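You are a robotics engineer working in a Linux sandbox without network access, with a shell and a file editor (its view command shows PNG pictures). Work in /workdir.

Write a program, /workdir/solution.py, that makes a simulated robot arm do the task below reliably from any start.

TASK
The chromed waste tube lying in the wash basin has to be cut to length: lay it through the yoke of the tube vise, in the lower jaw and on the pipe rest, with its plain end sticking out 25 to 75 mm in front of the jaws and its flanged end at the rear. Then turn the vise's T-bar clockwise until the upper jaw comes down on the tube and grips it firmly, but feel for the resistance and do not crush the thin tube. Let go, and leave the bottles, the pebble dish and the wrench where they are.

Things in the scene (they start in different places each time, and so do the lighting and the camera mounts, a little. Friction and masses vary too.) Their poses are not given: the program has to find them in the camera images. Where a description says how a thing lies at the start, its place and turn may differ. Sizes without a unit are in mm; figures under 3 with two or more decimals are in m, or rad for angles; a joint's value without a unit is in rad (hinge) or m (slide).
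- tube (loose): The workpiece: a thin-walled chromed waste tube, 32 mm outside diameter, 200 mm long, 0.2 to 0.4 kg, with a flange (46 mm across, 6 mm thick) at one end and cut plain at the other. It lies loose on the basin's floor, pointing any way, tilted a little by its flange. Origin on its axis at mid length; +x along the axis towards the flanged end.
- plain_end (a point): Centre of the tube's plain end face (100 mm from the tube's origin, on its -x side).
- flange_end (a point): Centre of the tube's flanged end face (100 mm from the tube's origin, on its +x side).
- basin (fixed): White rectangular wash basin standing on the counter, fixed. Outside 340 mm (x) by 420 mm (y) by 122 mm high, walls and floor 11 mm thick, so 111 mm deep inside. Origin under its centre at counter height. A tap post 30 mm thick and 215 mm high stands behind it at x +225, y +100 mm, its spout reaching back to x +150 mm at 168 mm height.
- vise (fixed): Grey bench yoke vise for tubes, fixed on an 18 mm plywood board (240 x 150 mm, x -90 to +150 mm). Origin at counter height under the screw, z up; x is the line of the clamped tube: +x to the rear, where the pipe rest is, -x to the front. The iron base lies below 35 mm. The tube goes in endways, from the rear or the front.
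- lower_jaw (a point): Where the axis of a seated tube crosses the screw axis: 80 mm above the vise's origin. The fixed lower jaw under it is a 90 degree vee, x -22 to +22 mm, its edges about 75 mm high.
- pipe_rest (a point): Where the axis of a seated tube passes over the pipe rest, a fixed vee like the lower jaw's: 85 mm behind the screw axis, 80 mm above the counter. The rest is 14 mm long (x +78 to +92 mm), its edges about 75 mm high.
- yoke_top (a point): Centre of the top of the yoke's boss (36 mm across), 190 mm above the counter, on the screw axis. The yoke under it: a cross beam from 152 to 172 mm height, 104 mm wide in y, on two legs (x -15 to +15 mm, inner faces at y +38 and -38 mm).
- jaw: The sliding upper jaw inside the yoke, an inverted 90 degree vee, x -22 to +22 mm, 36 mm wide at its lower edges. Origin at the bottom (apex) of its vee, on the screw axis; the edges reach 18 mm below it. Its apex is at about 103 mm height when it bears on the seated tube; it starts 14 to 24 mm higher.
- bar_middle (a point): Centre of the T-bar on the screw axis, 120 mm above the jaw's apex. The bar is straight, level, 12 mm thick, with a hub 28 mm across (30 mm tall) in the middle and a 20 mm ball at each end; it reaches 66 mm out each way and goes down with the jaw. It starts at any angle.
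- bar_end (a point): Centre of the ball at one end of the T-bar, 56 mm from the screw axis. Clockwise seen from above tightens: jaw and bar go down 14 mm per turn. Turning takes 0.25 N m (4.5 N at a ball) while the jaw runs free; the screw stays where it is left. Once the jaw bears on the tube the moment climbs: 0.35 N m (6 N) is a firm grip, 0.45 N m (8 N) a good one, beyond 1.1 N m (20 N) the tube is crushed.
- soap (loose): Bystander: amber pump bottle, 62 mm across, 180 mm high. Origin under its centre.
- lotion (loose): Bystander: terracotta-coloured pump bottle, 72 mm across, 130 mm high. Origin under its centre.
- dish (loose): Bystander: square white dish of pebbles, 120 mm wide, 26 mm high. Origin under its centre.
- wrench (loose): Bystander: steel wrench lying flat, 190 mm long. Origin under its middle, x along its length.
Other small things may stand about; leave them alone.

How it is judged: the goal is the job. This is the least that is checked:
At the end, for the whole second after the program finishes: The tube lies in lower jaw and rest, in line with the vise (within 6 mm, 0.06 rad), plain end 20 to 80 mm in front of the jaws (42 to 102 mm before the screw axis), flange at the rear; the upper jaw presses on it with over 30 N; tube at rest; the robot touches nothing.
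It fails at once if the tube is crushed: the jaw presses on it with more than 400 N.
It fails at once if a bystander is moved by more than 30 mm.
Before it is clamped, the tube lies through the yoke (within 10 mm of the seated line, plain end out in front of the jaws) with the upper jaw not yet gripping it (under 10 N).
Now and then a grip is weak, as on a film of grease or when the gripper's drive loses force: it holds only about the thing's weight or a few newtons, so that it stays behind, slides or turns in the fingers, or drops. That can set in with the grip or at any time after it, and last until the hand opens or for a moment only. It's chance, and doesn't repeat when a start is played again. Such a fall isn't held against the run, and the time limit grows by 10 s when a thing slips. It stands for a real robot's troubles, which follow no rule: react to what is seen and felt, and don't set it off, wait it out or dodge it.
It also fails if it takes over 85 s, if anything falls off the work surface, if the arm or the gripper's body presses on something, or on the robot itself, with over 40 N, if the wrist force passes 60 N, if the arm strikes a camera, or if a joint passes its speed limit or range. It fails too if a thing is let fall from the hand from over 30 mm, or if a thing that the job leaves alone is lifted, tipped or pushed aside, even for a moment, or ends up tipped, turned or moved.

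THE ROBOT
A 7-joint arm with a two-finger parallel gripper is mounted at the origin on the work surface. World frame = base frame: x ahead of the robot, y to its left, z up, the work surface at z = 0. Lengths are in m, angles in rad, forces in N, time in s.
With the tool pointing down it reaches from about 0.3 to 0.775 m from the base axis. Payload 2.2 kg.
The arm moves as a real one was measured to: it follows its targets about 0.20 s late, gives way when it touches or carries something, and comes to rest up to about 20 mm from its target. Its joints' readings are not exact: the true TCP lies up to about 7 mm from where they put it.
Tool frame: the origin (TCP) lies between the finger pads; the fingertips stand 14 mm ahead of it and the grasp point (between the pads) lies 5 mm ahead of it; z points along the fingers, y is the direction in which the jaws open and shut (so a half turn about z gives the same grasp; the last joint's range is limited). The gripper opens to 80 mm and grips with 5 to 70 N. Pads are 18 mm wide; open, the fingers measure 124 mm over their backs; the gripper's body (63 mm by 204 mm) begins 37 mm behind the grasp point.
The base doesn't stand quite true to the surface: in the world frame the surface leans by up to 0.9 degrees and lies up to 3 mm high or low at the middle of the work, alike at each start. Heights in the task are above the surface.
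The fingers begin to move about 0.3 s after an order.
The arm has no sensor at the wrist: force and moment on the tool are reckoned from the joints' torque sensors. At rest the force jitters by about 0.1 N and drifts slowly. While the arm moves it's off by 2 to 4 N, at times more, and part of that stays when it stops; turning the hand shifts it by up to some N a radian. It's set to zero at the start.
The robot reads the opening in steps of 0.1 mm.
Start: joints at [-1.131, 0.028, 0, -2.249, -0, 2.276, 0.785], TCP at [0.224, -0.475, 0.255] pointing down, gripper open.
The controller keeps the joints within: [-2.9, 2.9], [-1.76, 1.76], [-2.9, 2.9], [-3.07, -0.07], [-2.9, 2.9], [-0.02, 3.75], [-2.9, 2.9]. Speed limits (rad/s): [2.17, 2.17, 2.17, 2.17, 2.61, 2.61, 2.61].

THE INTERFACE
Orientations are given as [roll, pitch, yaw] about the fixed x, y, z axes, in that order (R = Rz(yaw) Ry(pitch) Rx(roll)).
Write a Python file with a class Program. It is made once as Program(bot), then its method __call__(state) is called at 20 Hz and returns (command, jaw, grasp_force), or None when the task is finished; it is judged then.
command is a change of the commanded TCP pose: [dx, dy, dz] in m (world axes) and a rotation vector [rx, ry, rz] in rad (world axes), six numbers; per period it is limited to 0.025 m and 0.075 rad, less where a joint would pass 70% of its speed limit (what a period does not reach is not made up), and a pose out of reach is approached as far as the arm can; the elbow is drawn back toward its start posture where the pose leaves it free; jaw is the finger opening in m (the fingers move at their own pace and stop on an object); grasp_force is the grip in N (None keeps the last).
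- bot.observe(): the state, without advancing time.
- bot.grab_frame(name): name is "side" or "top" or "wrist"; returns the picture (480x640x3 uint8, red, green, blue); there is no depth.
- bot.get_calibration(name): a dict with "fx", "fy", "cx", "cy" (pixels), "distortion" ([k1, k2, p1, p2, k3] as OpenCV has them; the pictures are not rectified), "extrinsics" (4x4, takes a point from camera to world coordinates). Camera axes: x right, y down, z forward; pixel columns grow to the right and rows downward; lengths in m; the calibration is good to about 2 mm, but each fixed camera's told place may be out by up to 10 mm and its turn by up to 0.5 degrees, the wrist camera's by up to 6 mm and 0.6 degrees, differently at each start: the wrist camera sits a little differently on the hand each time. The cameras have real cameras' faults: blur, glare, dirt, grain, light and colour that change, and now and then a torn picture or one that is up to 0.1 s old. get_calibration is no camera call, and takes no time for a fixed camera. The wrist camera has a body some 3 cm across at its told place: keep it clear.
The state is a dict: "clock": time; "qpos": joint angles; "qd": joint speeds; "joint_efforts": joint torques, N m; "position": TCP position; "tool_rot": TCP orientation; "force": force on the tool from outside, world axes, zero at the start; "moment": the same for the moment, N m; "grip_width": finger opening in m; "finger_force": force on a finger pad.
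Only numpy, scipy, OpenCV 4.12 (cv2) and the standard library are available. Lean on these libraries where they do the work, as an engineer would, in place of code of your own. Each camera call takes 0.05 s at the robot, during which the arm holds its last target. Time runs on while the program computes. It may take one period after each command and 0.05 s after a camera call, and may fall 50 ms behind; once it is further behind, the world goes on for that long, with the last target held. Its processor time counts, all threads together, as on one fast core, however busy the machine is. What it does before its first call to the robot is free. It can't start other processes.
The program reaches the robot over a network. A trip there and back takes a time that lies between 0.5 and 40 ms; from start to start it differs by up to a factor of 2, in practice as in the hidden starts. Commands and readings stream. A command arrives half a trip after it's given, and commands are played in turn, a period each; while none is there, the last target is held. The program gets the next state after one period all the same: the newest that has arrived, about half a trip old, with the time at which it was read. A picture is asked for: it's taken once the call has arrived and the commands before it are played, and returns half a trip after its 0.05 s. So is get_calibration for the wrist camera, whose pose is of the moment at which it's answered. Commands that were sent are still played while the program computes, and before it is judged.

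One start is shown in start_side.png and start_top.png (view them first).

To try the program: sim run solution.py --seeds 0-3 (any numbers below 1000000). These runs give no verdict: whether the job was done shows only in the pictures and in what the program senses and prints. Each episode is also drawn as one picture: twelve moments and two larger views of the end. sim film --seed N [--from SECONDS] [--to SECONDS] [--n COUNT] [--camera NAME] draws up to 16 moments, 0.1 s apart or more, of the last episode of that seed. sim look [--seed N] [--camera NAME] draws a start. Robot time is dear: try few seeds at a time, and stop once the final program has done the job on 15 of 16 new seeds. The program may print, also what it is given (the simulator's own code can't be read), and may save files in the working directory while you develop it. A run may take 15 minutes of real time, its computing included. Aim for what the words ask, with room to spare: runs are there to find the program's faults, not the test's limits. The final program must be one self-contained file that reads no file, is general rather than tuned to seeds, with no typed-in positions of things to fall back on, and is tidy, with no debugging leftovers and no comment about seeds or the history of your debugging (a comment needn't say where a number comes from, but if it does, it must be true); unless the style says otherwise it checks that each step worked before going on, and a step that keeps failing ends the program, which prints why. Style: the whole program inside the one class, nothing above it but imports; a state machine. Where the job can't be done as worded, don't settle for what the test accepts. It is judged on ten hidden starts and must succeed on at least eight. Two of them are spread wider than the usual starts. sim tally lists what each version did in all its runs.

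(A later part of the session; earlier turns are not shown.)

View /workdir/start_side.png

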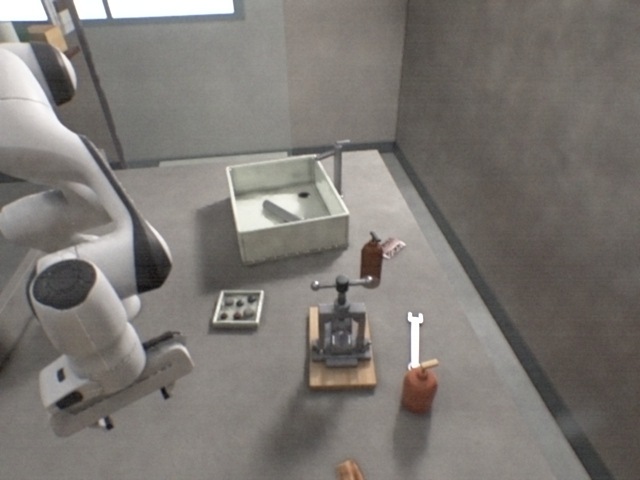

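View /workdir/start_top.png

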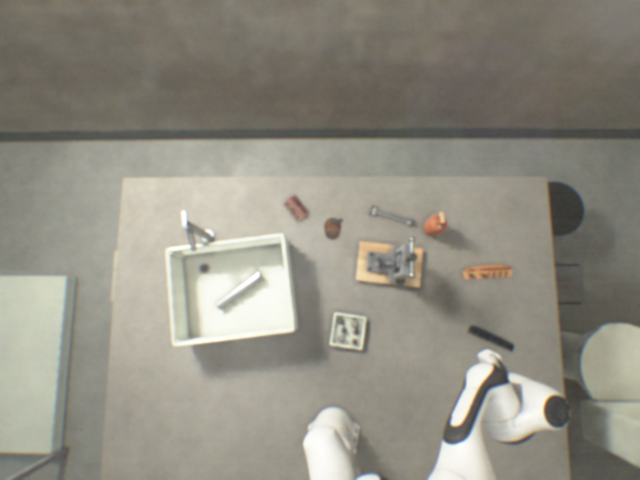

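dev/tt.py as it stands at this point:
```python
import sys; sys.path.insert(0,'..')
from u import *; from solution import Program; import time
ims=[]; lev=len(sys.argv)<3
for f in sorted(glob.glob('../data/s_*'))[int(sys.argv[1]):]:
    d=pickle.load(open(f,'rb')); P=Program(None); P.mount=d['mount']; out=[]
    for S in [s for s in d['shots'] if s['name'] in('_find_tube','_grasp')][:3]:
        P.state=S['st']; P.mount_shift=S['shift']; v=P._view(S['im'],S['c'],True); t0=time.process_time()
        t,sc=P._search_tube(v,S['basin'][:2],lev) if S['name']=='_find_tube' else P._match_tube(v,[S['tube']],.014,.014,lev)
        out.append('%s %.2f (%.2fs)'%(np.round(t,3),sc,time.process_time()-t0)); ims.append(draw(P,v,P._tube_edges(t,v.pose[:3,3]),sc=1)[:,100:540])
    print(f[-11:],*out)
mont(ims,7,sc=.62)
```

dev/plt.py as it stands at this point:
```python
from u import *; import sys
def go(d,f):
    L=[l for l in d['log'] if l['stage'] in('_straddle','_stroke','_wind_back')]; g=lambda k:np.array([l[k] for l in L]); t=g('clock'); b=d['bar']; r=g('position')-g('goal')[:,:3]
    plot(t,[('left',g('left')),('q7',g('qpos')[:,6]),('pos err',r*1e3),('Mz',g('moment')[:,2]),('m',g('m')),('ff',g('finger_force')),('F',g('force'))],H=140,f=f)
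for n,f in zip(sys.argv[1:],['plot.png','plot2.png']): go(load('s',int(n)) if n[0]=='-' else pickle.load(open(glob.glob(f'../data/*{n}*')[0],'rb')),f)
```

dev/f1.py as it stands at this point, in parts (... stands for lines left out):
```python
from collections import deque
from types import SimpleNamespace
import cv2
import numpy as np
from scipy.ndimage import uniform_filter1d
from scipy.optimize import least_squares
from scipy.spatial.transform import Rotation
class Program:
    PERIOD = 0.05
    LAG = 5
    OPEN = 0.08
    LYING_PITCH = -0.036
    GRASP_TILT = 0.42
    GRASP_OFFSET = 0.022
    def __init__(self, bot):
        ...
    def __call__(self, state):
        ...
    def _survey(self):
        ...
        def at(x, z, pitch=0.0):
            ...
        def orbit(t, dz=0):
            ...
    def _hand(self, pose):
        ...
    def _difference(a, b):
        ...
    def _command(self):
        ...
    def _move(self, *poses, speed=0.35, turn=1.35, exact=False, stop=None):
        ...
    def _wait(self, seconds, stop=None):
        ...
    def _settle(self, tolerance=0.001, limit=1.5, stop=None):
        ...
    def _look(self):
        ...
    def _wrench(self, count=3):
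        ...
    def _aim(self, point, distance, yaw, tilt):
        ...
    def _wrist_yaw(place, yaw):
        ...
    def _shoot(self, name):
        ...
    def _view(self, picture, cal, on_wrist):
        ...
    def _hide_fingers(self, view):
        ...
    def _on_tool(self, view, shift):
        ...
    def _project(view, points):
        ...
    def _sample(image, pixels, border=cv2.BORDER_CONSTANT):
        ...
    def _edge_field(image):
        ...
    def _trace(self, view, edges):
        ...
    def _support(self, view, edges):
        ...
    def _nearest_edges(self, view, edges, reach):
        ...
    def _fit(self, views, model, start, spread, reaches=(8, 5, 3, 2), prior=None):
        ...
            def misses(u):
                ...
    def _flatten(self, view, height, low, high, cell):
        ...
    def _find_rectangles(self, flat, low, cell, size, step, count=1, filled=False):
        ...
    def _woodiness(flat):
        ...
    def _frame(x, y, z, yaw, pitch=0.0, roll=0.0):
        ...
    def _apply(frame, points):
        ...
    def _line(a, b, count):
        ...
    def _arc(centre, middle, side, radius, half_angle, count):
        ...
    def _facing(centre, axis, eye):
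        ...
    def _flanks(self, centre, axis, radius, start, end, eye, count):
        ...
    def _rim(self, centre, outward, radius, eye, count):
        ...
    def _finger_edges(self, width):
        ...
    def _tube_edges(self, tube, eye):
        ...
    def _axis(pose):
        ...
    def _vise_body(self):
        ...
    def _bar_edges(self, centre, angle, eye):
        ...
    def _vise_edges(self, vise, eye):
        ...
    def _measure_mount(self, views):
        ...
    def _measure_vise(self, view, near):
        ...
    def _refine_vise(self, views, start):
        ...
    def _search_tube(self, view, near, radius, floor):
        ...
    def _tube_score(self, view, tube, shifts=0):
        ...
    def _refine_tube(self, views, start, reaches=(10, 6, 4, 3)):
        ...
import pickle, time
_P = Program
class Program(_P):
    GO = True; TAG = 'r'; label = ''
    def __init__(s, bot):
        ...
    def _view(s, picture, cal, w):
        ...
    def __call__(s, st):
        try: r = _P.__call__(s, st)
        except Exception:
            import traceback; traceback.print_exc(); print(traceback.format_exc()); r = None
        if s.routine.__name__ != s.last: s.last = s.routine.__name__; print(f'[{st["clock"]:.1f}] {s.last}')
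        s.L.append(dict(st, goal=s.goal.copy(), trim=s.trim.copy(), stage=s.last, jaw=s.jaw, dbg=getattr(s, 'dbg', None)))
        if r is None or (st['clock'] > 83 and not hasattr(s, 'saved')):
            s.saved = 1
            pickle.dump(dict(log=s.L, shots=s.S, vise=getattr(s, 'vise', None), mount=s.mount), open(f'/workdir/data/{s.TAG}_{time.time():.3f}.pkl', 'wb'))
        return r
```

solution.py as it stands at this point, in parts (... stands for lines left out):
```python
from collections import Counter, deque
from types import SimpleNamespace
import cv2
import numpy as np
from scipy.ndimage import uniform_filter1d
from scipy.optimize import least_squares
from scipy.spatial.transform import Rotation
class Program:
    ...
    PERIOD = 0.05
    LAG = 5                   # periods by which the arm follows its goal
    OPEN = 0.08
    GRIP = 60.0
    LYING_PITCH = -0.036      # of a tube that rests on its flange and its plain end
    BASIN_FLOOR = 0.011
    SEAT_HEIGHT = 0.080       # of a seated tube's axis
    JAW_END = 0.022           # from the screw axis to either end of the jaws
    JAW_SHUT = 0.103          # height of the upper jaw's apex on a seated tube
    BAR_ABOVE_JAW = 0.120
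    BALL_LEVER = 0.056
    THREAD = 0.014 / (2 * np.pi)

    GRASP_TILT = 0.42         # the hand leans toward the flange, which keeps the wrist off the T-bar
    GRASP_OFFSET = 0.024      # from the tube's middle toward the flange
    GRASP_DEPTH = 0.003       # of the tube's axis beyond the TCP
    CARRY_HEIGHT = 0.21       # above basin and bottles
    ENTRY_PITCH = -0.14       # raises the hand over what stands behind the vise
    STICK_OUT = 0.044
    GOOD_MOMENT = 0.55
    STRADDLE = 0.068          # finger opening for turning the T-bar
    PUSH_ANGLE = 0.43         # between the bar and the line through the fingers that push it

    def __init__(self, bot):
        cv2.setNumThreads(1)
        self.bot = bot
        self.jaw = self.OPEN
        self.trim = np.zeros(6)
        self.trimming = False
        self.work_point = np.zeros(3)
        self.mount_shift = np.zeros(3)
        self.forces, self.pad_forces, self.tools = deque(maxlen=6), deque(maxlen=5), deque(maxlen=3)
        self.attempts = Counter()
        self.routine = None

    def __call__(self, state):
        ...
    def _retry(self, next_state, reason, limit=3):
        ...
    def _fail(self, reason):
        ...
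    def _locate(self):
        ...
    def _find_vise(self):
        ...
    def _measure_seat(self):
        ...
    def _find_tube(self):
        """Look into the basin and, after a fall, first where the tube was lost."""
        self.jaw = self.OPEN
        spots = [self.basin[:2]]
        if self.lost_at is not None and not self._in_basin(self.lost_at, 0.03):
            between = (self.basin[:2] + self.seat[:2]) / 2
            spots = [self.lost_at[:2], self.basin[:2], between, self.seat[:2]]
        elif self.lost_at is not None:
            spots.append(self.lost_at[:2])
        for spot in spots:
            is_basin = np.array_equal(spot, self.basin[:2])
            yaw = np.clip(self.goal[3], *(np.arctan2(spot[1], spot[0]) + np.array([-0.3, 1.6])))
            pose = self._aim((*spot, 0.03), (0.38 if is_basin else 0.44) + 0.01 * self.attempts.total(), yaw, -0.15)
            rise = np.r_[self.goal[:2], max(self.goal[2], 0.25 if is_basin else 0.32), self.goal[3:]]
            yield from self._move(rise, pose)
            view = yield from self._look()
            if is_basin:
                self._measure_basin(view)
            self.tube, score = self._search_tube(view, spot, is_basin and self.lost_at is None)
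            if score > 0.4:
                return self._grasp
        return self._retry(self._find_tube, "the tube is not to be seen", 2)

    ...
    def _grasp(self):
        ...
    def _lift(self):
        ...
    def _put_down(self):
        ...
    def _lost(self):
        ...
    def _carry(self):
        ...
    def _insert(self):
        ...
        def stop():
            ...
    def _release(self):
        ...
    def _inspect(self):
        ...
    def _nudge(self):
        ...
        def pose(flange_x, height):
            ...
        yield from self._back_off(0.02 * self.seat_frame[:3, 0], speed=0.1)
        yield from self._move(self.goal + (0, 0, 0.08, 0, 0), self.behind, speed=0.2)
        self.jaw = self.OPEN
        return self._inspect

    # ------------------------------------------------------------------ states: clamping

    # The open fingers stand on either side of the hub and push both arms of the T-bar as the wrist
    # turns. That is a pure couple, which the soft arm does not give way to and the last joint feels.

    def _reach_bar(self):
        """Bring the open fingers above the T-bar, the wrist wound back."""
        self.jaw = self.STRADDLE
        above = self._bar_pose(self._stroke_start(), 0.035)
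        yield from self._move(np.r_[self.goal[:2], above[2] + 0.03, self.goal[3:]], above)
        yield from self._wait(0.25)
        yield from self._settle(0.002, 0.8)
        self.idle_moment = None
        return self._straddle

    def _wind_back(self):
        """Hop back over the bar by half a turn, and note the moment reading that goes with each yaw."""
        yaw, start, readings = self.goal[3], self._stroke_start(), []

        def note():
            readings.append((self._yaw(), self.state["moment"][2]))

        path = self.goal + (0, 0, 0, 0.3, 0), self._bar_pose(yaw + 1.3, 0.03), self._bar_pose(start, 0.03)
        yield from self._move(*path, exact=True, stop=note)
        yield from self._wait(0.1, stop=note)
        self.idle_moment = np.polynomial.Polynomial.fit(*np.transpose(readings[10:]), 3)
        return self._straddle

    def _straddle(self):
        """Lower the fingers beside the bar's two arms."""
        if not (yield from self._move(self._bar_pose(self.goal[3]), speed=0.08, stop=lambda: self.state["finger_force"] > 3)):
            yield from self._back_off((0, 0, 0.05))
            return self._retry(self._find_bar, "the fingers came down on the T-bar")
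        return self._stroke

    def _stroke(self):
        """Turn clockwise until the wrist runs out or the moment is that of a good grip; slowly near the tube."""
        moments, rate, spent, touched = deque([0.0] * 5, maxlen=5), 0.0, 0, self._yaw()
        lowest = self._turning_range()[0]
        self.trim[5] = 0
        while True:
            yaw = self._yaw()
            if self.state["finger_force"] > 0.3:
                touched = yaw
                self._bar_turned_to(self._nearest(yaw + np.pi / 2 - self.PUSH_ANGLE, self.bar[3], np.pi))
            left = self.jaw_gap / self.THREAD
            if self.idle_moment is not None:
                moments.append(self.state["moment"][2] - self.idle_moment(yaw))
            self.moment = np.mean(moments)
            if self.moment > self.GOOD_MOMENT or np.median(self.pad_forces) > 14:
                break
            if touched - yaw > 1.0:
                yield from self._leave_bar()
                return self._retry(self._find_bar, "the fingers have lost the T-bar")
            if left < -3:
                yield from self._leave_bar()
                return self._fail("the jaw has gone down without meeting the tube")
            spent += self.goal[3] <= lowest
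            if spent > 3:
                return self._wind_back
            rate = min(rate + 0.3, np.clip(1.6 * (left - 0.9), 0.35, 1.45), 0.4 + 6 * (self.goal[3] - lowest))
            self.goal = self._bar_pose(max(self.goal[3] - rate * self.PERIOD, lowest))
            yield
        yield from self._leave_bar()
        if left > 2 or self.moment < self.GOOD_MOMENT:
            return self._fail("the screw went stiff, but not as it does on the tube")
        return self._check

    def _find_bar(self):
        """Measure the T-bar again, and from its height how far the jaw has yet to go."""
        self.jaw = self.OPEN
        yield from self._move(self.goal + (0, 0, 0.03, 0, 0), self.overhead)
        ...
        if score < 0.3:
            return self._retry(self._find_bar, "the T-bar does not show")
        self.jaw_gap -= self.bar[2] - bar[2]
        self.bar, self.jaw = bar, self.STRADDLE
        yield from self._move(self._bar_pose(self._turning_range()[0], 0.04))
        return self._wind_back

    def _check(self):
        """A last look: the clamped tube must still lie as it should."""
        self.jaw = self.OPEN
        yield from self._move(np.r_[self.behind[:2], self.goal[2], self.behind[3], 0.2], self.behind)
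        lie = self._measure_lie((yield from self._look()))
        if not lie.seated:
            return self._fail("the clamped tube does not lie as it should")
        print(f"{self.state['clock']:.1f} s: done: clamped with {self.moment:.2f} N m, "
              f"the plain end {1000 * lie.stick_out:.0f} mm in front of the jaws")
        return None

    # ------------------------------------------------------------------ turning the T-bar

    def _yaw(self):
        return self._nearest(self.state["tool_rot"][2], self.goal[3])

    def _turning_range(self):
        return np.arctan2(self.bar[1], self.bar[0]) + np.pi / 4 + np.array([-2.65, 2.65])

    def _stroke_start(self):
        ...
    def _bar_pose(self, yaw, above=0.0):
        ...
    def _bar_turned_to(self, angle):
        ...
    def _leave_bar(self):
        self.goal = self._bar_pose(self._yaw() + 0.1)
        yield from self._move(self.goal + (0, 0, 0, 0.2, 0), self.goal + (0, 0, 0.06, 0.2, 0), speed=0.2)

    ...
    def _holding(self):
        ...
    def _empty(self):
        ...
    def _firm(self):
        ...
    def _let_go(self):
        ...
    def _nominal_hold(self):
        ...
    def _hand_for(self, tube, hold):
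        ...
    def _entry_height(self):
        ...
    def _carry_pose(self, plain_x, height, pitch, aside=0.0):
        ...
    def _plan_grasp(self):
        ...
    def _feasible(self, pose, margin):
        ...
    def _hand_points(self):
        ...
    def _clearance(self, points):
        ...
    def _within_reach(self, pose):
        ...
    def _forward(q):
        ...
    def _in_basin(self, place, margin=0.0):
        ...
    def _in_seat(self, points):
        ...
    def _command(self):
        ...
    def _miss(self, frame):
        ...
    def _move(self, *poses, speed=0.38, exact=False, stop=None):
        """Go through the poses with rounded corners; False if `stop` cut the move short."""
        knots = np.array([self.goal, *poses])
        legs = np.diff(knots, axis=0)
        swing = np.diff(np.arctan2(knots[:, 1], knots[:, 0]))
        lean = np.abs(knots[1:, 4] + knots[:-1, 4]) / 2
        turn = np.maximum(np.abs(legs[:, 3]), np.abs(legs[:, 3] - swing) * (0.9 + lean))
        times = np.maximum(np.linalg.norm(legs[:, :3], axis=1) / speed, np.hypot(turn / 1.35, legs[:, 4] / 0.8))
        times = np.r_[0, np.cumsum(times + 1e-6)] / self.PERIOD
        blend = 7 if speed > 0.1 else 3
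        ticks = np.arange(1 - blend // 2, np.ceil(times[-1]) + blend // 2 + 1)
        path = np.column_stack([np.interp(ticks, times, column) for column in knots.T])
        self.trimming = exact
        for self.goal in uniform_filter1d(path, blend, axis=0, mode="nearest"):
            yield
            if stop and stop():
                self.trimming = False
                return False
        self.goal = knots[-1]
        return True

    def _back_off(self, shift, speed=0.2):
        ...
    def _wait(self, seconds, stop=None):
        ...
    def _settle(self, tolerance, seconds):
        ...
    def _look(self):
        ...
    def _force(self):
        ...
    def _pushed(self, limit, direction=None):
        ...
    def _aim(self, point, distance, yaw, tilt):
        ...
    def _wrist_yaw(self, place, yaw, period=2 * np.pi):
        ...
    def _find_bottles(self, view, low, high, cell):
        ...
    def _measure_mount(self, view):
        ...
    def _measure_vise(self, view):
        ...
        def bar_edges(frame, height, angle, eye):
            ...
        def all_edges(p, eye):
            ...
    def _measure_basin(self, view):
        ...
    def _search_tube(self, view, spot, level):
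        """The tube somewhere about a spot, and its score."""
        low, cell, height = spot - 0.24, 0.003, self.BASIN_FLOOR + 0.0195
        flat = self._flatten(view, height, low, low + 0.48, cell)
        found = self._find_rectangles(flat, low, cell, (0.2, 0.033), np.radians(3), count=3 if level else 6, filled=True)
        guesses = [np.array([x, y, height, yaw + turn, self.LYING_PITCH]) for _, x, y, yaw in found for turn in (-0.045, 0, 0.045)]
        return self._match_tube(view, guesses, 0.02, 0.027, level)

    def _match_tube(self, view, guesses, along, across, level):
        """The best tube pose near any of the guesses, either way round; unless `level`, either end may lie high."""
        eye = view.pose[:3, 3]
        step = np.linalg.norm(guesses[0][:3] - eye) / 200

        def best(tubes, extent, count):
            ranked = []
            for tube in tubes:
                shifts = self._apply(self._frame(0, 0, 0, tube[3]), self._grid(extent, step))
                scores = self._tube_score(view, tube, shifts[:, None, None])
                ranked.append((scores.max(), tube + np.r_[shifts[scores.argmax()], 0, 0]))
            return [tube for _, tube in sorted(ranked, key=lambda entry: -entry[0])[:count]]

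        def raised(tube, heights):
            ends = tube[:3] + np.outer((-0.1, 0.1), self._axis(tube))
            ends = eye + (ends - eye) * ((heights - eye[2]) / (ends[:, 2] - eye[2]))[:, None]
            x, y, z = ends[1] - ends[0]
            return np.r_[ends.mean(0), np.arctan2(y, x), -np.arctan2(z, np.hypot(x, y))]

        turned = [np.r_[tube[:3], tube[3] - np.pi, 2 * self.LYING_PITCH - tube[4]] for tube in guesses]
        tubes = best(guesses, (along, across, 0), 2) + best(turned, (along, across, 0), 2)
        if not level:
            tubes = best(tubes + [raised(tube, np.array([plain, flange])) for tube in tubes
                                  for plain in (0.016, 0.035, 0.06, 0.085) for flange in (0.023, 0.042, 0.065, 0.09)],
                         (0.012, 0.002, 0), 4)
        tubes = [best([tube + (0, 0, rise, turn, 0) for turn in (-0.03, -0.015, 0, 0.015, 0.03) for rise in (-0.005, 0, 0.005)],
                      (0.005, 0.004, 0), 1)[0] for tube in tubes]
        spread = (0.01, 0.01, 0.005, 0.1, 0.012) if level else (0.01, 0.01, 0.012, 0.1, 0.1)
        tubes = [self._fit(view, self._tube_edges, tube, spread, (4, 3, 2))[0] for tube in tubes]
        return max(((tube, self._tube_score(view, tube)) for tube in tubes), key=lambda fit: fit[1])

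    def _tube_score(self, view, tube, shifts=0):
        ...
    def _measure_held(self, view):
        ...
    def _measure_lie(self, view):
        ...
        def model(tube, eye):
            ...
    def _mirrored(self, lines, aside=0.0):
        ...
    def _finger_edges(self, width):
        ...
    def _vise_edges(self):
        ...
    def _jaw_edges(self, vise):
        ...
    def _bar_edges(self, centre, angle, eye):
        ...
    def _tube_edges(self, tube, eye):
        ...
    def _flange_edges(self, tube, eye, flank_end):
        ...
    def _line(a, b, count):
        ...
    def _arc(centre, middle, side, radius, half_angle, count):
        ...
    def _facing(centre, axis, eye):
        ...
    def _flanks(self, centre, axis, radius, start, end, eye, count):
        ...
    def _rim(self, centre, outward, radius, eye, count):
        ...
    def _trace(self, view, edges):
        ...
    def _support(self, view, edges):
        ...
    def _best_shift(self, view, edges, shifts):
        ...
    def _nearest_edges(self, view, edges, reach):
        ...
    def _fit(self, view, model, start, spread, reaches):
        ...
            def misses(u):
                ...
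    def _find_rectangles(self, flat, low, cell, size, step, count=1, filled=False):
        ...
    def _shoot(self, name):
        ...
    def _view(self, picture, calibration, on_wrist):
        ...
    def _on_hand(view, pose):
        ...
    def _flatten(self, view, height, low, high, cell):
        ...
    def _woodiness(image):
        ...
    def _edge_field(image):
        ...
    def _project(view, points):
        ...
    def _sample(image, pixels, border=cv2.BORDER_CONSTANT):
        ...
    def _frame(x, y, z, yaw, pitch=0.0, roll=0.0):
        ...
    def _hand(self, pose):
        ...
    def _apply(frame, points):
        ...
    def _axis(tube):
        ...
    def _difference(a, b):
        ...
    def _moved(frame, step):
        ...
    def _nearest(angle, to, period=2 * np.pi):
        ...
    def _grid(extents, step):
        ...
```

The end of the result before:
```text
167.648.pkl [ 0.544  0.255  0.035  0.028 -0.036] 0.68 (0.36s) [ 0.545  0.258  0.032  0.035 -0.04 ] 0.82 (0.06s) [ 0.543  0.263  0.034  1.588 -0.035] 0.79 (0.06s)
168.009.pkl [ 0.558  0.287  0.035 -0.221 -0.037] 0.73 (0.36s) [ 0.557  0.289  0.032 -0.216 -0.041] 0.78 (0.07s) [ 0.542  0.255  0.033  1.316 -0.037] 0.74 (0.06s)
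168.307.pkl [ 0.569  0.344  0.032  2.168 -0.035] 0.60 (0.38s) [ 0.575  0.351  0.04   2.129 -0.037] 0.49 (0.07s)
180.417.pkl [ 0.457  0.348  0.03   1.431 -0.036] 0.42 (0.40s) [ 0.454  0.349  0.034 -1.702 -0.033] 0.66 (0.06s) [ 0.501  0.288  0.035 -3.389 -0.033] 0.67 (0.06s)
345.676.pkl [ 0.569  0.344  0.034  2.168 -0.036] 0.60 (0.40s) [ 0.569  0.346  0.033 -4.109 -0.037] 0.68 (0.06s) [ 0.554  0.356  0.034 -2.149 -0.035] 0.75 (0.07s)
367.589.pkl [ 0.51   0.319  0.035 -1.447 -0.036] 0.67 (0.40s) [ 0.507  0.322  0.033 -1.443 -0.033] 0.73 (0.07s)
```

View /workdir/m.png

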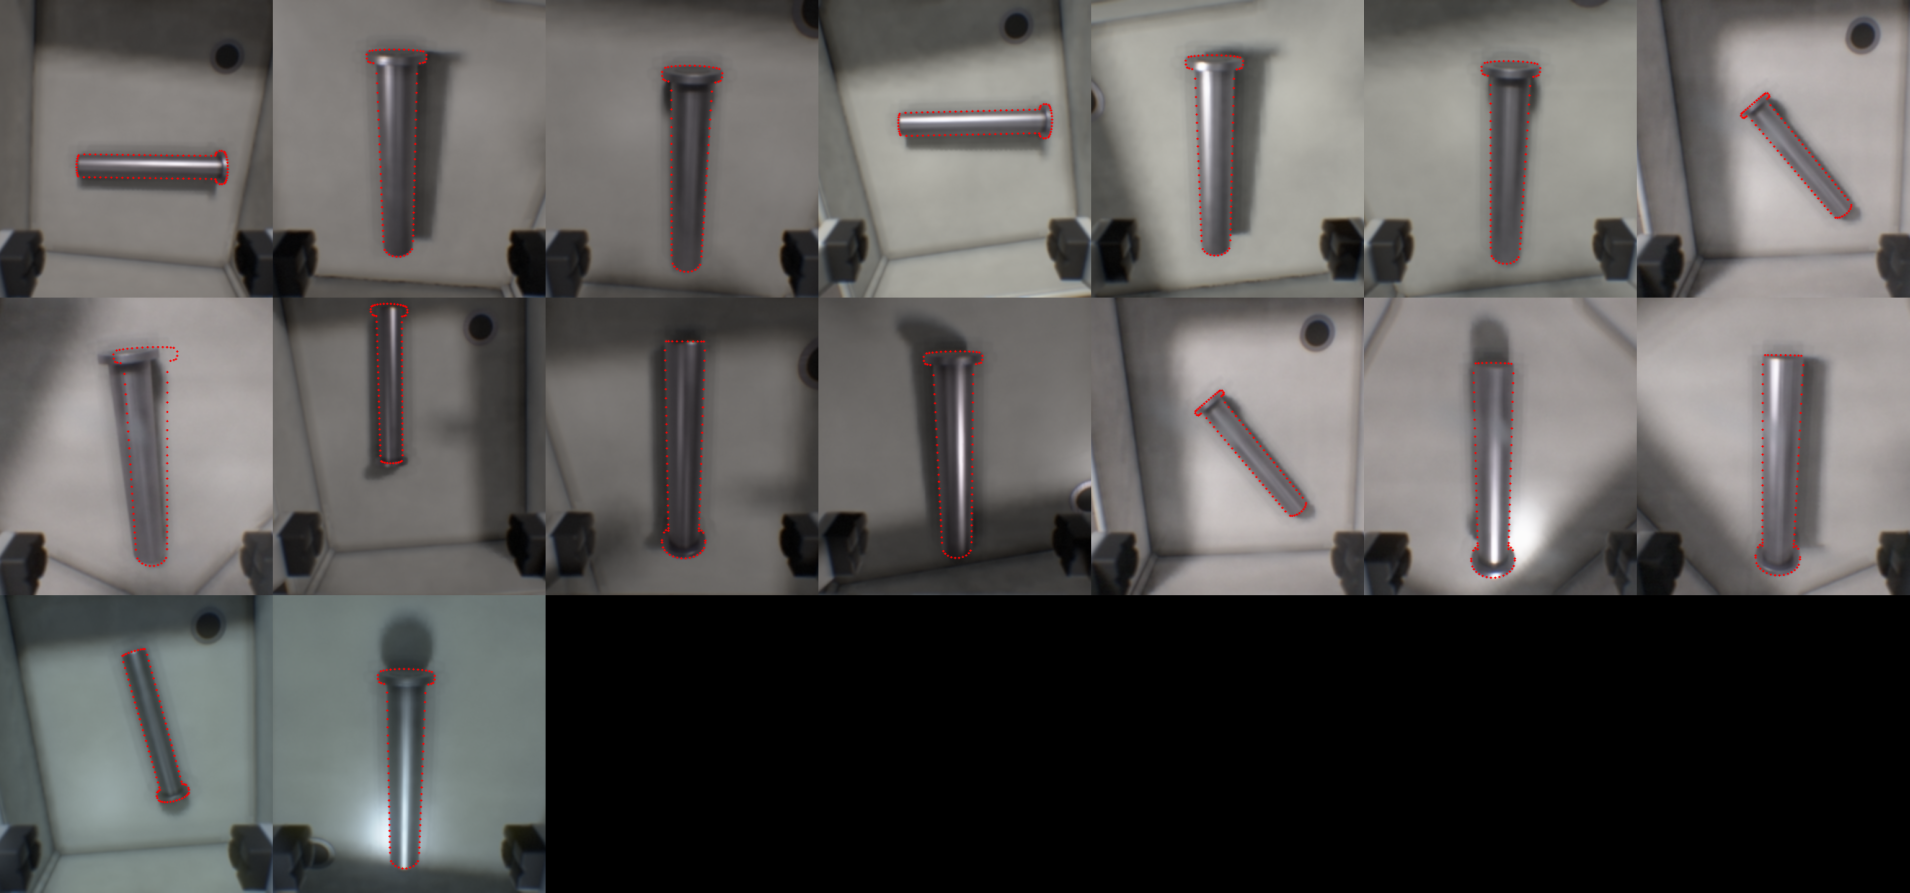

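```bash
cd /workdir; python3 - <<'E'
s=open('solution.py').read()
def rep(a,b):
    global s
    assert s.count(a)==1,(s.count(a),a); s=s.replace(a,b)
rep("np.array([x, y, height, yaw + turn, self.LYING_PITCH]) for _, x, y, yaw in found for turn in (-0.045, 0, 0.045)]","np.array([x, y, height, yaw, self.LYING_PITCH]) for _, x, y, yaw in found]")
rep("        turned = [np.r_","        guesses = [tube + (0, 0, 0, turn, 0) for tube in guesses for turn in (-0.07, -0.035, 0, 0.035, 0.07)]\n        turned = [np.r_")
rep("(0.38 if is_basin else 0.44)","(0.40 if is_basin else 0.44)")
open('solution.py','w').write(s)
E
cd dev; python3 tt.py 0; cd ..; cat solution.py dev/hook.txt > dev/run.py; sim run dev/run.py --seeds 6-7; cd dev; python3 plt.py -1 -2
```

View /workdir/plot.png

View /workdir/plot2.png

```text
167.648.pkl [ 0.544  0.255  0.035  0.028 -0.036] 0.68 (0.48s) [ 0.545  0.258  0.032  0.035 -0.04 ] 0.82 (0.16s) [ 0.543  0.263  0.034  1.588 -0.035] 0.79 (0.16s)
168.009.pkl [ 0.558  0.287  0.035 -0.221 -0.037] 0.73 (0.46s) [ 0.557  0.289  0.032 -0.216 -0.041] 0.78 (0.16s) [ 0.542  0.255  0.033  1.316 -0.037] 0.74 (0.16s)
168.307.pkl [ 0.569  0.344  0.034  2.168 -0.036] 0.60 (0.45s) [ 0.569  0.346  0.035  2.176 -0.033] 0.64 (0.17s)
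180.417.pkl [ 0.457  0.348  0.03   1.431 -0.036] 0.42 (0.45s) [ 0.454  0.349  0.034 -1.702 -0.033] 0.66 (0.16s) [ 0.501  0.288  0.035 -3.389 -0.033] 0.67 (0.16s)
345.676.pkl [ 0.569  0.344  0.034  2.167 -0.036] 0.60 (0.47s) [ 0.569  0.346  0.033 -4.109 -0.037] 0.68 (0.16s) [ 0.554  0.356  0.035 -2.149 -0.033] 0.75 (0.18s)
367.589.pkl [ 0.51   0.319  0.035 -1.447 -0.036] 0.67 (0.48s) [ 0.507  0.322  0.033 -1.443 -0.033] 0.73 (0.16s)
seed 6: ran (62.11 s, 2.32 s of it while the program computed)
  peaks (forces smoothed over 0.04 s; joint_speed as a share of its limit): {'wrist_N': 11.12, 'joint_speed': 0.55}
  printed:
      vise [ 0.5838 -0.2979 -0.0062  1.4763] [ 0.583  -0.2971  0.2371  1.5032] 0.61
      tube [ 0.5695  0.3434  0.0311  2.1668 -0.0354] 0.57
      tube [ 0.5687  0.3465  0.0368  2.1798 -0.0316] 0.63
      held [  7.4   0.1   2.9  -6.5 -34. ] 0.84
      held [  7.4   0.1   3.   -7.1 -33.4] 0.71
      lie True True 45.0 [132.984    0.6506  80.6518]
      bar: left -0.31 rad, moment 0.60 ff 6.3
      lie True True 45.2 [132.788    0.5468  81.5884]
    60.4 s: done: clamped with 0.60 N m, the plain end 45 mm in front of the jaws
    locate@0.0 find_vise@1.4 measure_seat@4.3 find_tube@7.2 grasp@10.5 lift@16.7 carry@18.3 insert@20.9 release@26.5 inspect@28.4 reach_bar@29.0 straddle@31.7 stroke@32.2 wind_back@34.7 straddle@37.8 stroke@38.3 wind_back@41.1 straddle@44.2 stroke@44.7 wind_back@47.5 straddle@50.6 stroke@51.1 check@57.0
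    /workdir/data/s_1799215491.177.pkl
seed 7: ran (59.42 s, 2.39 s of it while the program computed)
  peaks (forces smoothed over 0.04 s; joint_speed as a share of its limit): {'wrist_N': 10.24, 'joint_speed': 0.57}
  printed:
      vise [ 0.5855 -0.2854 -0.0074  1.3985] [ 0.5868 -0.284   0.2365  0.2513] 0.75
      tube [ 0.51    0.3183  0.0352 -1.4483 -0.0363] 0.67
      tube [ 0.5074  0.3223  0.0333 -1.4431 -0.0334] 0.75
      held [  3.   -0.3   2.6  19.9 -28.4] 0.78
      held [  2.9  -0.    2.5  17.1 -28.7] 0.78
      lie True True 46.5 [131.4905   0.9857  82.6563]
      bar: left -0.06 rad, moment 0.55 ff 6.4
      lie True True 46.3 [131.68     0.5678  83.1963]
    57.8 s: done: clamped with 0.55 N m, the plain end 46 mm in front of the jaws
    locate@0.0 find_vise@1.3 measure_seat@4.3 find_tube@7.1 grasp@9.9 lift@17.2 carry@18.9 insert@23.1 release@29.1 inspect@31.1 reach_bar@31.6 straddle@34.6 stroke@35.2 wind_back@38.9 straddle@42.0 stroke@42.5 wind_back@45.3 straddle@48.4 stroke@48.9 check@54.4
    /workdir/data/s_1799215490.351.pkl
seed 6 drawn, picture: /workdir/pics/film_15_6.png
seed 7 drawn, picture: /workdir/pics/film_15_7.png
2 run
```

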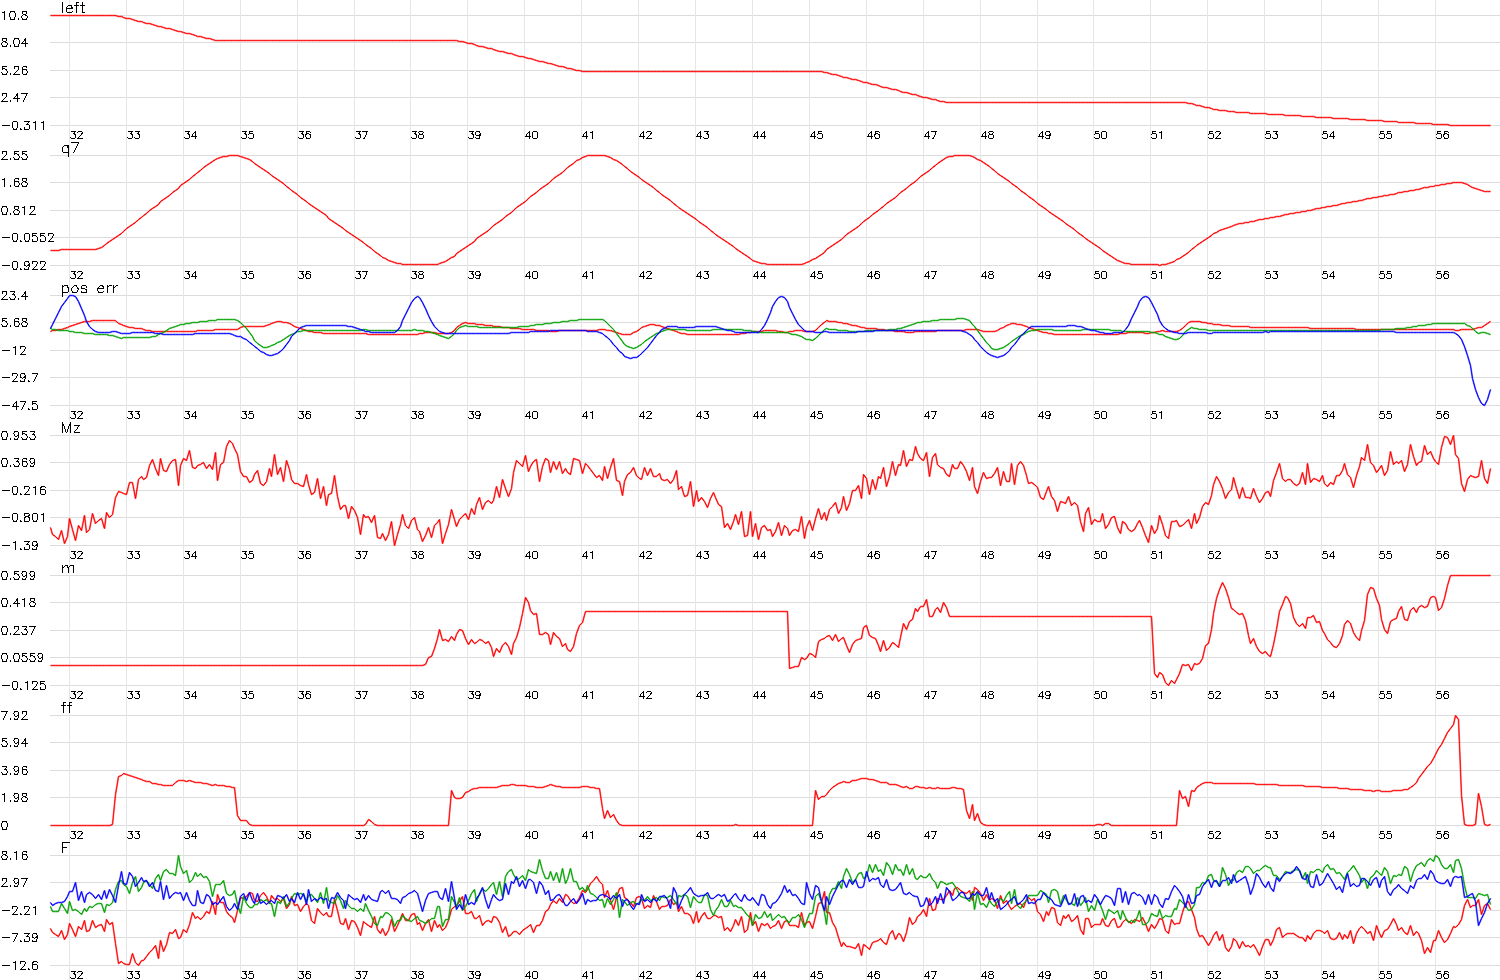

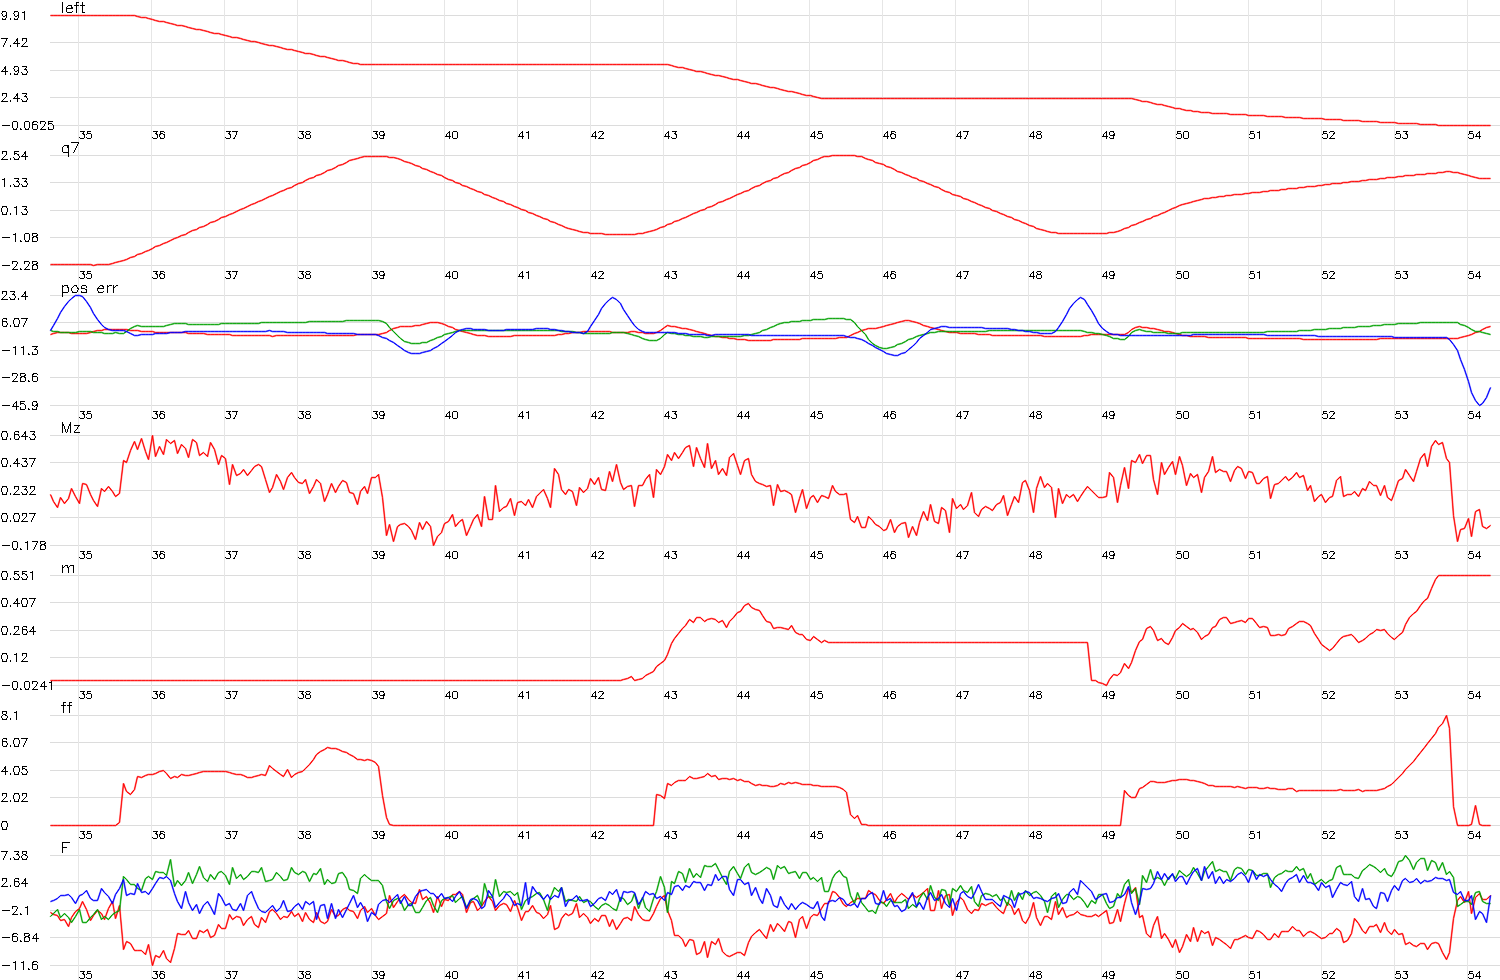

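```bash
cd /workdir; python3 - <<'E'
s=open('solution.py').read()
def rep(a,b):
    global s
    assert s.count(a)==1,(s.count(a),a); s=s.replace(a,b)
a=s.index("    # The open fingers stand on either side"); b=s.index("    def _check(self):")
s=s[:a]+'''    # The open fingers stand on either side of the hub and push both arms of the T-bar as the wrist
    # turns. That is a couple, so the soft arm stays on the screw's axis.

    def _reach_bar(self):
        """Bring the open fingers above the T-bar, the wrist wound back."""
        self.jaw = self.STRADDLE
        above = self._bar_pose(self._stroke_start(), 0.036)
        yield from self._move(np.r_[self.goal[:2], above[2] + 0.025, self.goal[3:]], above)
        yield from self._wait(0.25)
        yield from self._settle(0.002, 0.7)
        return self._straddle

    def _wind_back(self):
        """Hop back over the bar by half a turn."""
        yaw = self.goal[3]
        yield from self._move(self._bar_pose(yaw + 0.4), self._bar_pose(yaw + 1.4, 0.036),
                              self._bar_pose(self._stroke_start(), 0.032), speed=0.1, exact=True)
        return self._straddle

    def _straddle(self):
        """Lower the fingers beside the bar's two arms."""
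        self.trim[5] = 0
        if not (yield from self._move(self._bar_pose(self.goal[3]), speed=0.09, stop=lambda: self.state["finger_force"] > 3)):
            yield from self._back_off((0, 0, 0.05))
            return self._retry(self._find_bar, "the fingers came down on the T-bar")
        return self._stroke

    def _stroke(self):
        """Turn clockwise until the wrist runs out or the moment is that of a good grip; slowly near the tube."""
        rate, spent, touched, lowest = 0.0, 0, self._yaw(), self._turning_range()[0]
        while spent < 4:
            if self.state["finger_force"] > 0.5:
                touched = self._yaw()
                self._bar_turned_to(self._nearest(touched + np.pi / 2 - self.PUSH_ANGLE, self.bar[3], np.pi))
                self.pushes.append(self.state["finger_force"])
            left, self.moment = self.jaw_gap / self.THREAD, self._screw_moment()
            lost = touched - self._yaw() > 1.0
            if lost or left < -2.5 or self.moment > (self.GOOD_MOMENT if left < 1.5 else 0.7):
                yield from self._leave_bar()
                if lost:
                    return self._retry(self._find_bar, "the fingers have lost the T-bar")
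                if left < -2.5:
                    return self._fail("the jaw has gone down without meeting the tube")
                if left > 2:
                    return self._retry(self._find_bar, "the screw is stiff with the jaw above the tube", 1)
                return self._check
            spent += self.goal[3] <= lowest
            rate = min(rate + 0.4, np.clip(1.1 * (left - 0.45), 0.35, 1.45), 0.5 + 6 * (self.goal[3] - lowest))
            self.goal = self._bar_pose(max(self.goal[3] - rate * self.PERIOD, lowest))
            yield
        return self._wind_back

    def _find_bar(self):
        """Measure the T-bar again, and from its height how far the jaw has yet to go."""
        self.jaw = self.OPEN
        yield from self._move(self.goal + (0, 0, 0.03, 0, 0), self.overhead)
        _, bar, score = self._measure_vise((yield from self._look()))
        if score < 0.3:
            return self._retry(self._find_bar, "the T-bar does not show")
        self.jaw_gap -= self.bar[2] - bar[2]
        self.bar = bar
        return self._reach_bar

'''+s[b:]
rep('''    def _yaw(self):''','''    def _screw_moment(self):
        """The moment on the screw, from the pad force, which is far steadier than the arm's own reckoning.

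        The scale comes from the recent pad force at the known free-running moment, within the levers that can occur.
        """
        free = np.clip(np.percentile(self.pushes, 30), 2.6, 4.0) if self.pushes else 2.6
        return self.FREE_MOMENT * np.median(list(self.pad_forces)[-3:]) / free

    def _yaw(self):''')
rep("    GOOD_MOMENT = 0.55","    FREE_MOMENT = 0.25\n    GOOD_MOMENT = 0.50")
rep("        self.attempts = Counter()","        self.pushes = deque(maxlen=50)\n        self.attempts = Counter()")
rep("self._move(self.goal + (0, 0, 0, 0.2, 0), self.goal + (0, 0, 0.06, 0.2, 0), speed=0.2)","self._move(self.goal + (0, 0, 0, 0.45, 0), self.goal + (0, 0, 0.06, 0.55, 0), speed=0.2)")
rep("turn / 1.35","turn / 1.42")
rep("turn = np.maximum(np.abs(legs[:, 3]), np.abs(legs[:, 3] - swing) * (0.9 + lean))","turn = np.maximum(np.abs(legs[:, 3]), np.abs(legs[:, 3] - swing) * (0.95 + lean))")
open('solution.py','w').write(s)
h=open('dev/hook.txt').read()
h=h.replace("            s.saved = 1;","""            s.saved = 1
            ff = [l['finger_force'] for l in s.L if l['stage'] == '_stroke']
            if ff and s.pushes: print('  peak ff %.1f free %.1f' % (max(ff[-30:]), np.percentile(s.pushes, 30)))
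           """)
open('dev/hook.txt','w').write(h)
E
cat solution.py dev/hook.txt > dev/run.py; sim run dev/run.py --seeds 8-11;  sim run dev/run.py --seeds 23; sim run dev/run.py --seeds 41
```

```text
seed 8: ran (66.24 s, 2.27 s of it while the program computed)
  peaks (forces smoothed over 0.04 s; joint_speed as a share of its limit): {'wrist_N': 13.64, 'joint_speed': 0.57}
  printed:
      vise [ 0.5483 -0.2914 -0.0083  1.7039] [ 0.5493 -0.2913  0.2334  0.851 ] 0.72
      tube [ 0.5283  0.3613  0.0351 -1.5877 -0.0357] 0.52
      tube [ 0.5218  0.3622  0.0345 -1.5562 -0.0346] 0.64
      held [  2.5  -0.3   1.7  13.1 -30.5] 0.77
      held [  2.3  -0.    1.9  11.7 -28.1] 0.8
      lie True True 46.5 [131.4664   1.2306  83.6331]
      bar: left -1.16 rad, moment 0.50 ff 4.9
      lie True True 47.0 [131.0088   1.0227  83.6596]
    64.6 s: done: clamped with 0.50 N m, the plain end 47 mm in front of the jaws
      peak ff 6.3 free 2.5
    locate@0.0 find_vise@1.3 measure_seat@4.1 find_tube@6.9 grasp@10.2 lift@17.7 carry@19.3 insert@24.0 release@29.9 inspect@31.9 reach_bar@32.8 straddle@35.9 stroke@36.5 wind_back@38.5 straddle@41.1 stroke@41.6 wind_back@44.4 straddle@47.1 stroke@47.6 wind_back@50.6 straddle@53.3 stroke@53.8 check@61.6
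    /workdir/data/s_1799215632.512.pkl
seed 9: ran (11.61 s, 2.91 s of it while the program computed)
  peaks (forces smoothed over 0.04 s; joint_speed as a share of its limit): {'wrist_N': 1.74, 'joint_speed': 0.51}
  printed:
      vise [ 0.2494 -0.2276 -0.0203 -1.5171] [ 0.2496 -0.2275  0.2022  2.2786] 0.3
    5.0 s: the vise does not show from above; trying again
      vise [ 0.2482 -0.2272 -0.0192 -1.5078] [ 0.2475 -0.227   0.2126  2.2559] 0.32
    6.6 s: the vise does not show from above; trying again
      vise [ 0.2584 -0.3248 -0.0023  1.6136] [ 0.2584 -0.325   0.2222  1.2753] 0.29
    8.1 s: the vise does not show from above; trying again
      vise [ 0.2587 -0.3252  0.001   1.6113] [ 0.2586 -0.3253  0.2302  1.287 ] 0.28
    9.6 s: giving up: the vise does not show from above
    locate@0.0 find_vise@2.1
    /workdir/data/s_1799215579.396.pkl
seed 10: ran (55.03 s, 2.33 s of it while the program computed)
  peaks (forces smoothed over 0.04 s; joint_speed as a share of its limit): {'wrist_N': 10.46, 'joint_speed': 0.57}
  printed:
      vise [ 0.5557 -0.271  -0.0047  1.349 ] [ 0.5568 -0.2701  0.2354  1.9029] 0.72
      tube [ 0.4902  0.3151  0.0335 -1.061  -0.0362] 0.47
      tube [ 0.4897  0.3175  0.0339 -1.0593 -0.0369] 0.68
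      held [  1.7  -0.   -0.9   0.3 -39.3] 0.78
      held [  2.    0.2  -1.2  -1.  -44. ] 0.79
      lie True True 46.2 [131.8013   0.6757  83.2487]
      bar: left -0.18 rad, moment 0.50 ff 5.0
      lie True True 46.4 [131.6197   0.2289  83.2713]
    53.4 s: done: clamped with 0.50 N m, the plain end 46 mm in front of the jaws
      peak ff 6.3 free 2.6
    locate@0.0 find_vise@1.4 measure_seat@3.9 find_tube@6.7 grasp@9.4 lift@16.2 carry@18.0 insert@21.9 release@27.9 inspect@29.8 reach_bar@30.3 straddle@32.6 stroke@33.2 wind_back@35.9 straddle@38.5 stroke@39.0 wind_back@41.8 straddle@44.5 stroke@45.0 check@50.4
    /workdir/data/s_1799215623.113.pkl
seed 11: ran (61.38 s, 3.07 s of it while the program computed)
  peaks (forces smoothed over 0.04 s; joint_speed as a share of its limit): {'wrist_N': 7.26, 'joint_speed': 0.57}
  printed:
      vise [ 0.4728 -0.2201 -0.0059  1.2793] [ 0.472  -0.2203  0.2318  1.475 ] 0.7
      tube [ 0.5428  0.3056  0.0365 -0.0353 -0.0362] 0.63
      tube [ 0.5391  0.3062  0.0321 -0.0222 -0.0399] 0.74
    19.9 s: the tube has been laid down to be taken afresh; trying again
      tube [ 0.5189  0.271   0.034   1.2794 -0.0385] 0.76
      held [  1.8   0.2   1.4  -4.4 -29.8] 0.88
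      held [  1.9   0.3   1.6  -4.4 -29. ] 0.86
      lie True True 46.1 [131.8394   1.4808  83.2169]
      bar: left -0.10 rad, moment 0.52 ff 5.0
      lie True True 46.7 [131.3226   1.241   83.3411]
    59.7 s: done: clamped with 0.52 N m, the plain end 47 mm in front of the jaws
      peak ff 6.4 free 2.4
    locate@0.0 find_vise@2.2 measure_seat@4.7 find_tube@7.5 grasp@10.2 put_down@16.2 grasp@19.9 lift@24.9 carry@26.4 insert@28.5 release@34.4 inspect@36.3 reach_bar@36.8 straddle@39.4 stroke@39.9 wind_back@42.3 straddle@45.0 stroke@45.5 wind_back@48.3 straddle@50.9 stroke@51.4 check@56.7
    /workdir/data/s_1799215631.052.pkl
seed 8 drawn, picture: /workdir/pics/film_19_8.png
seed 9 drawn, picture: /workdir/pics/film_19_9.png
seed 10 drawn, picture: /workdir/pics/film_19_10.png
seed 11 drawn, picture: /workdir/pics/film_19_11.png
4 run
seed 23: ran (60.88 s, 2.32 s of it while the program computed)
  peaks (forces smoothed over 0.04 s; joint_speed as a share of its limit): {'wrist_N': 8.73, 'joint_speed': 0.56}
  printed:
      vise [ 0.5803 -0.2666 -0.0032  1.3193] [ 0.5809 -0.2636  0.2418  1.0377] 0.72
      tube [ 0.523   0.29    0.0354 -1.0513 -0.036 ] 0.68
      tube [ 0.5201  0.293   0.0334 -1.0459 -0.0367] 0.74
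      held [  1.1  -0.4   0.2   4.9 -43.1] 0.6
      held [  2.6   0.   -2.4   0.2 -93.9] 0.81
      lie True True 45.2 [132.8085   1.0936  83.1314]
      bar: left -0.22 rad, moment 0.50 ff 4.9
      lie True True 45.3 [132.6835   0.6155  82.7939]
    59.2 s: done: clamped with 0.50 N m, the plain end 45 mm in front of the jaws
      peak ff 6.5 free 2.6
    locate@0.0 find_vise@1.4 measure_seat@3.9 find_tube@6.7 grasp@9.5 lift@16.3 carry@18.0 insert@21.8 release@27.7 inspect@29.7 reach_bar@30.2 straddle@33.0 stroke@33.6 wind_back@35.7 straddle@38.3 stroke@38.8 wind_back@41.6 straddle@44.3 stroke@44.8 wind_back@47.6 straddle@50.2 stroke@50.7 check@56.2
    /workdir/data/s_1799215698.605.pkl
seed 23 drawn, picture: /workdir/pics/film_20_23.png
1 run
seed 41: ran (60.31 s, 2.41 s of it while the program computed)
  peaks (forces smoothed over 0.04 s; joint_speed as a share of its limit): {'wrist_N': 11.99, 'joint_speed': 0.64}
  printed:
      vise [ 0.5547 -0.2294  0.0032  1.7303] [ 0.5545 -0.2307  0.2316  0.2015] 0.66
      tube [ 0.6026  0.2794  0.0342  2.166  -0.0354] 0.58
      tube [ 0.5994  0.2844  0.0356  2.1769 -0.0309] 0.75
    18.7 s: the tube has been laid down to be taken afresh; trying again
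      tube [ 0.6258  0.2461  0.0351  1.7569 -0.0334] 0.65
      held [  6.    0.2   0.9   0.4 -25.8] 0.8
      held [  5.9   0.1   1.4   1.1 -22.2] 0.73
    30.8 s: the tube catches on the jaws; trying again
      held [  5.9   0.2   1.4   0.7 -22.2] 0.71
      lie True True 46.9 [131.0685   1.6515  82.2254]
      bar: left -2.50 rad, moment 0.35 ff 3.6
    59.0 s: giving up: the jaw has gone down without meeting the tube
      peak ff 3.8 free 2.3
    locate@0.0 find_vise@1.4 measure_seat@4.2 find_tube@7.0 grasp@9.8 put_down@15.7 grasp@18.7 lift@23.5 carry@25.0 insert@27.1 release@36.3 inspect@38.2 reach_bar@39.1 straddle@41.8 stroke@42.3 wind_back@51.9 straddle@54.5 stroke@55.0
    /workdir/data/s_1799215771.229.pkl
seed 41 drawn, picture: /workdir/pics/film_21_41.png
1 run
```

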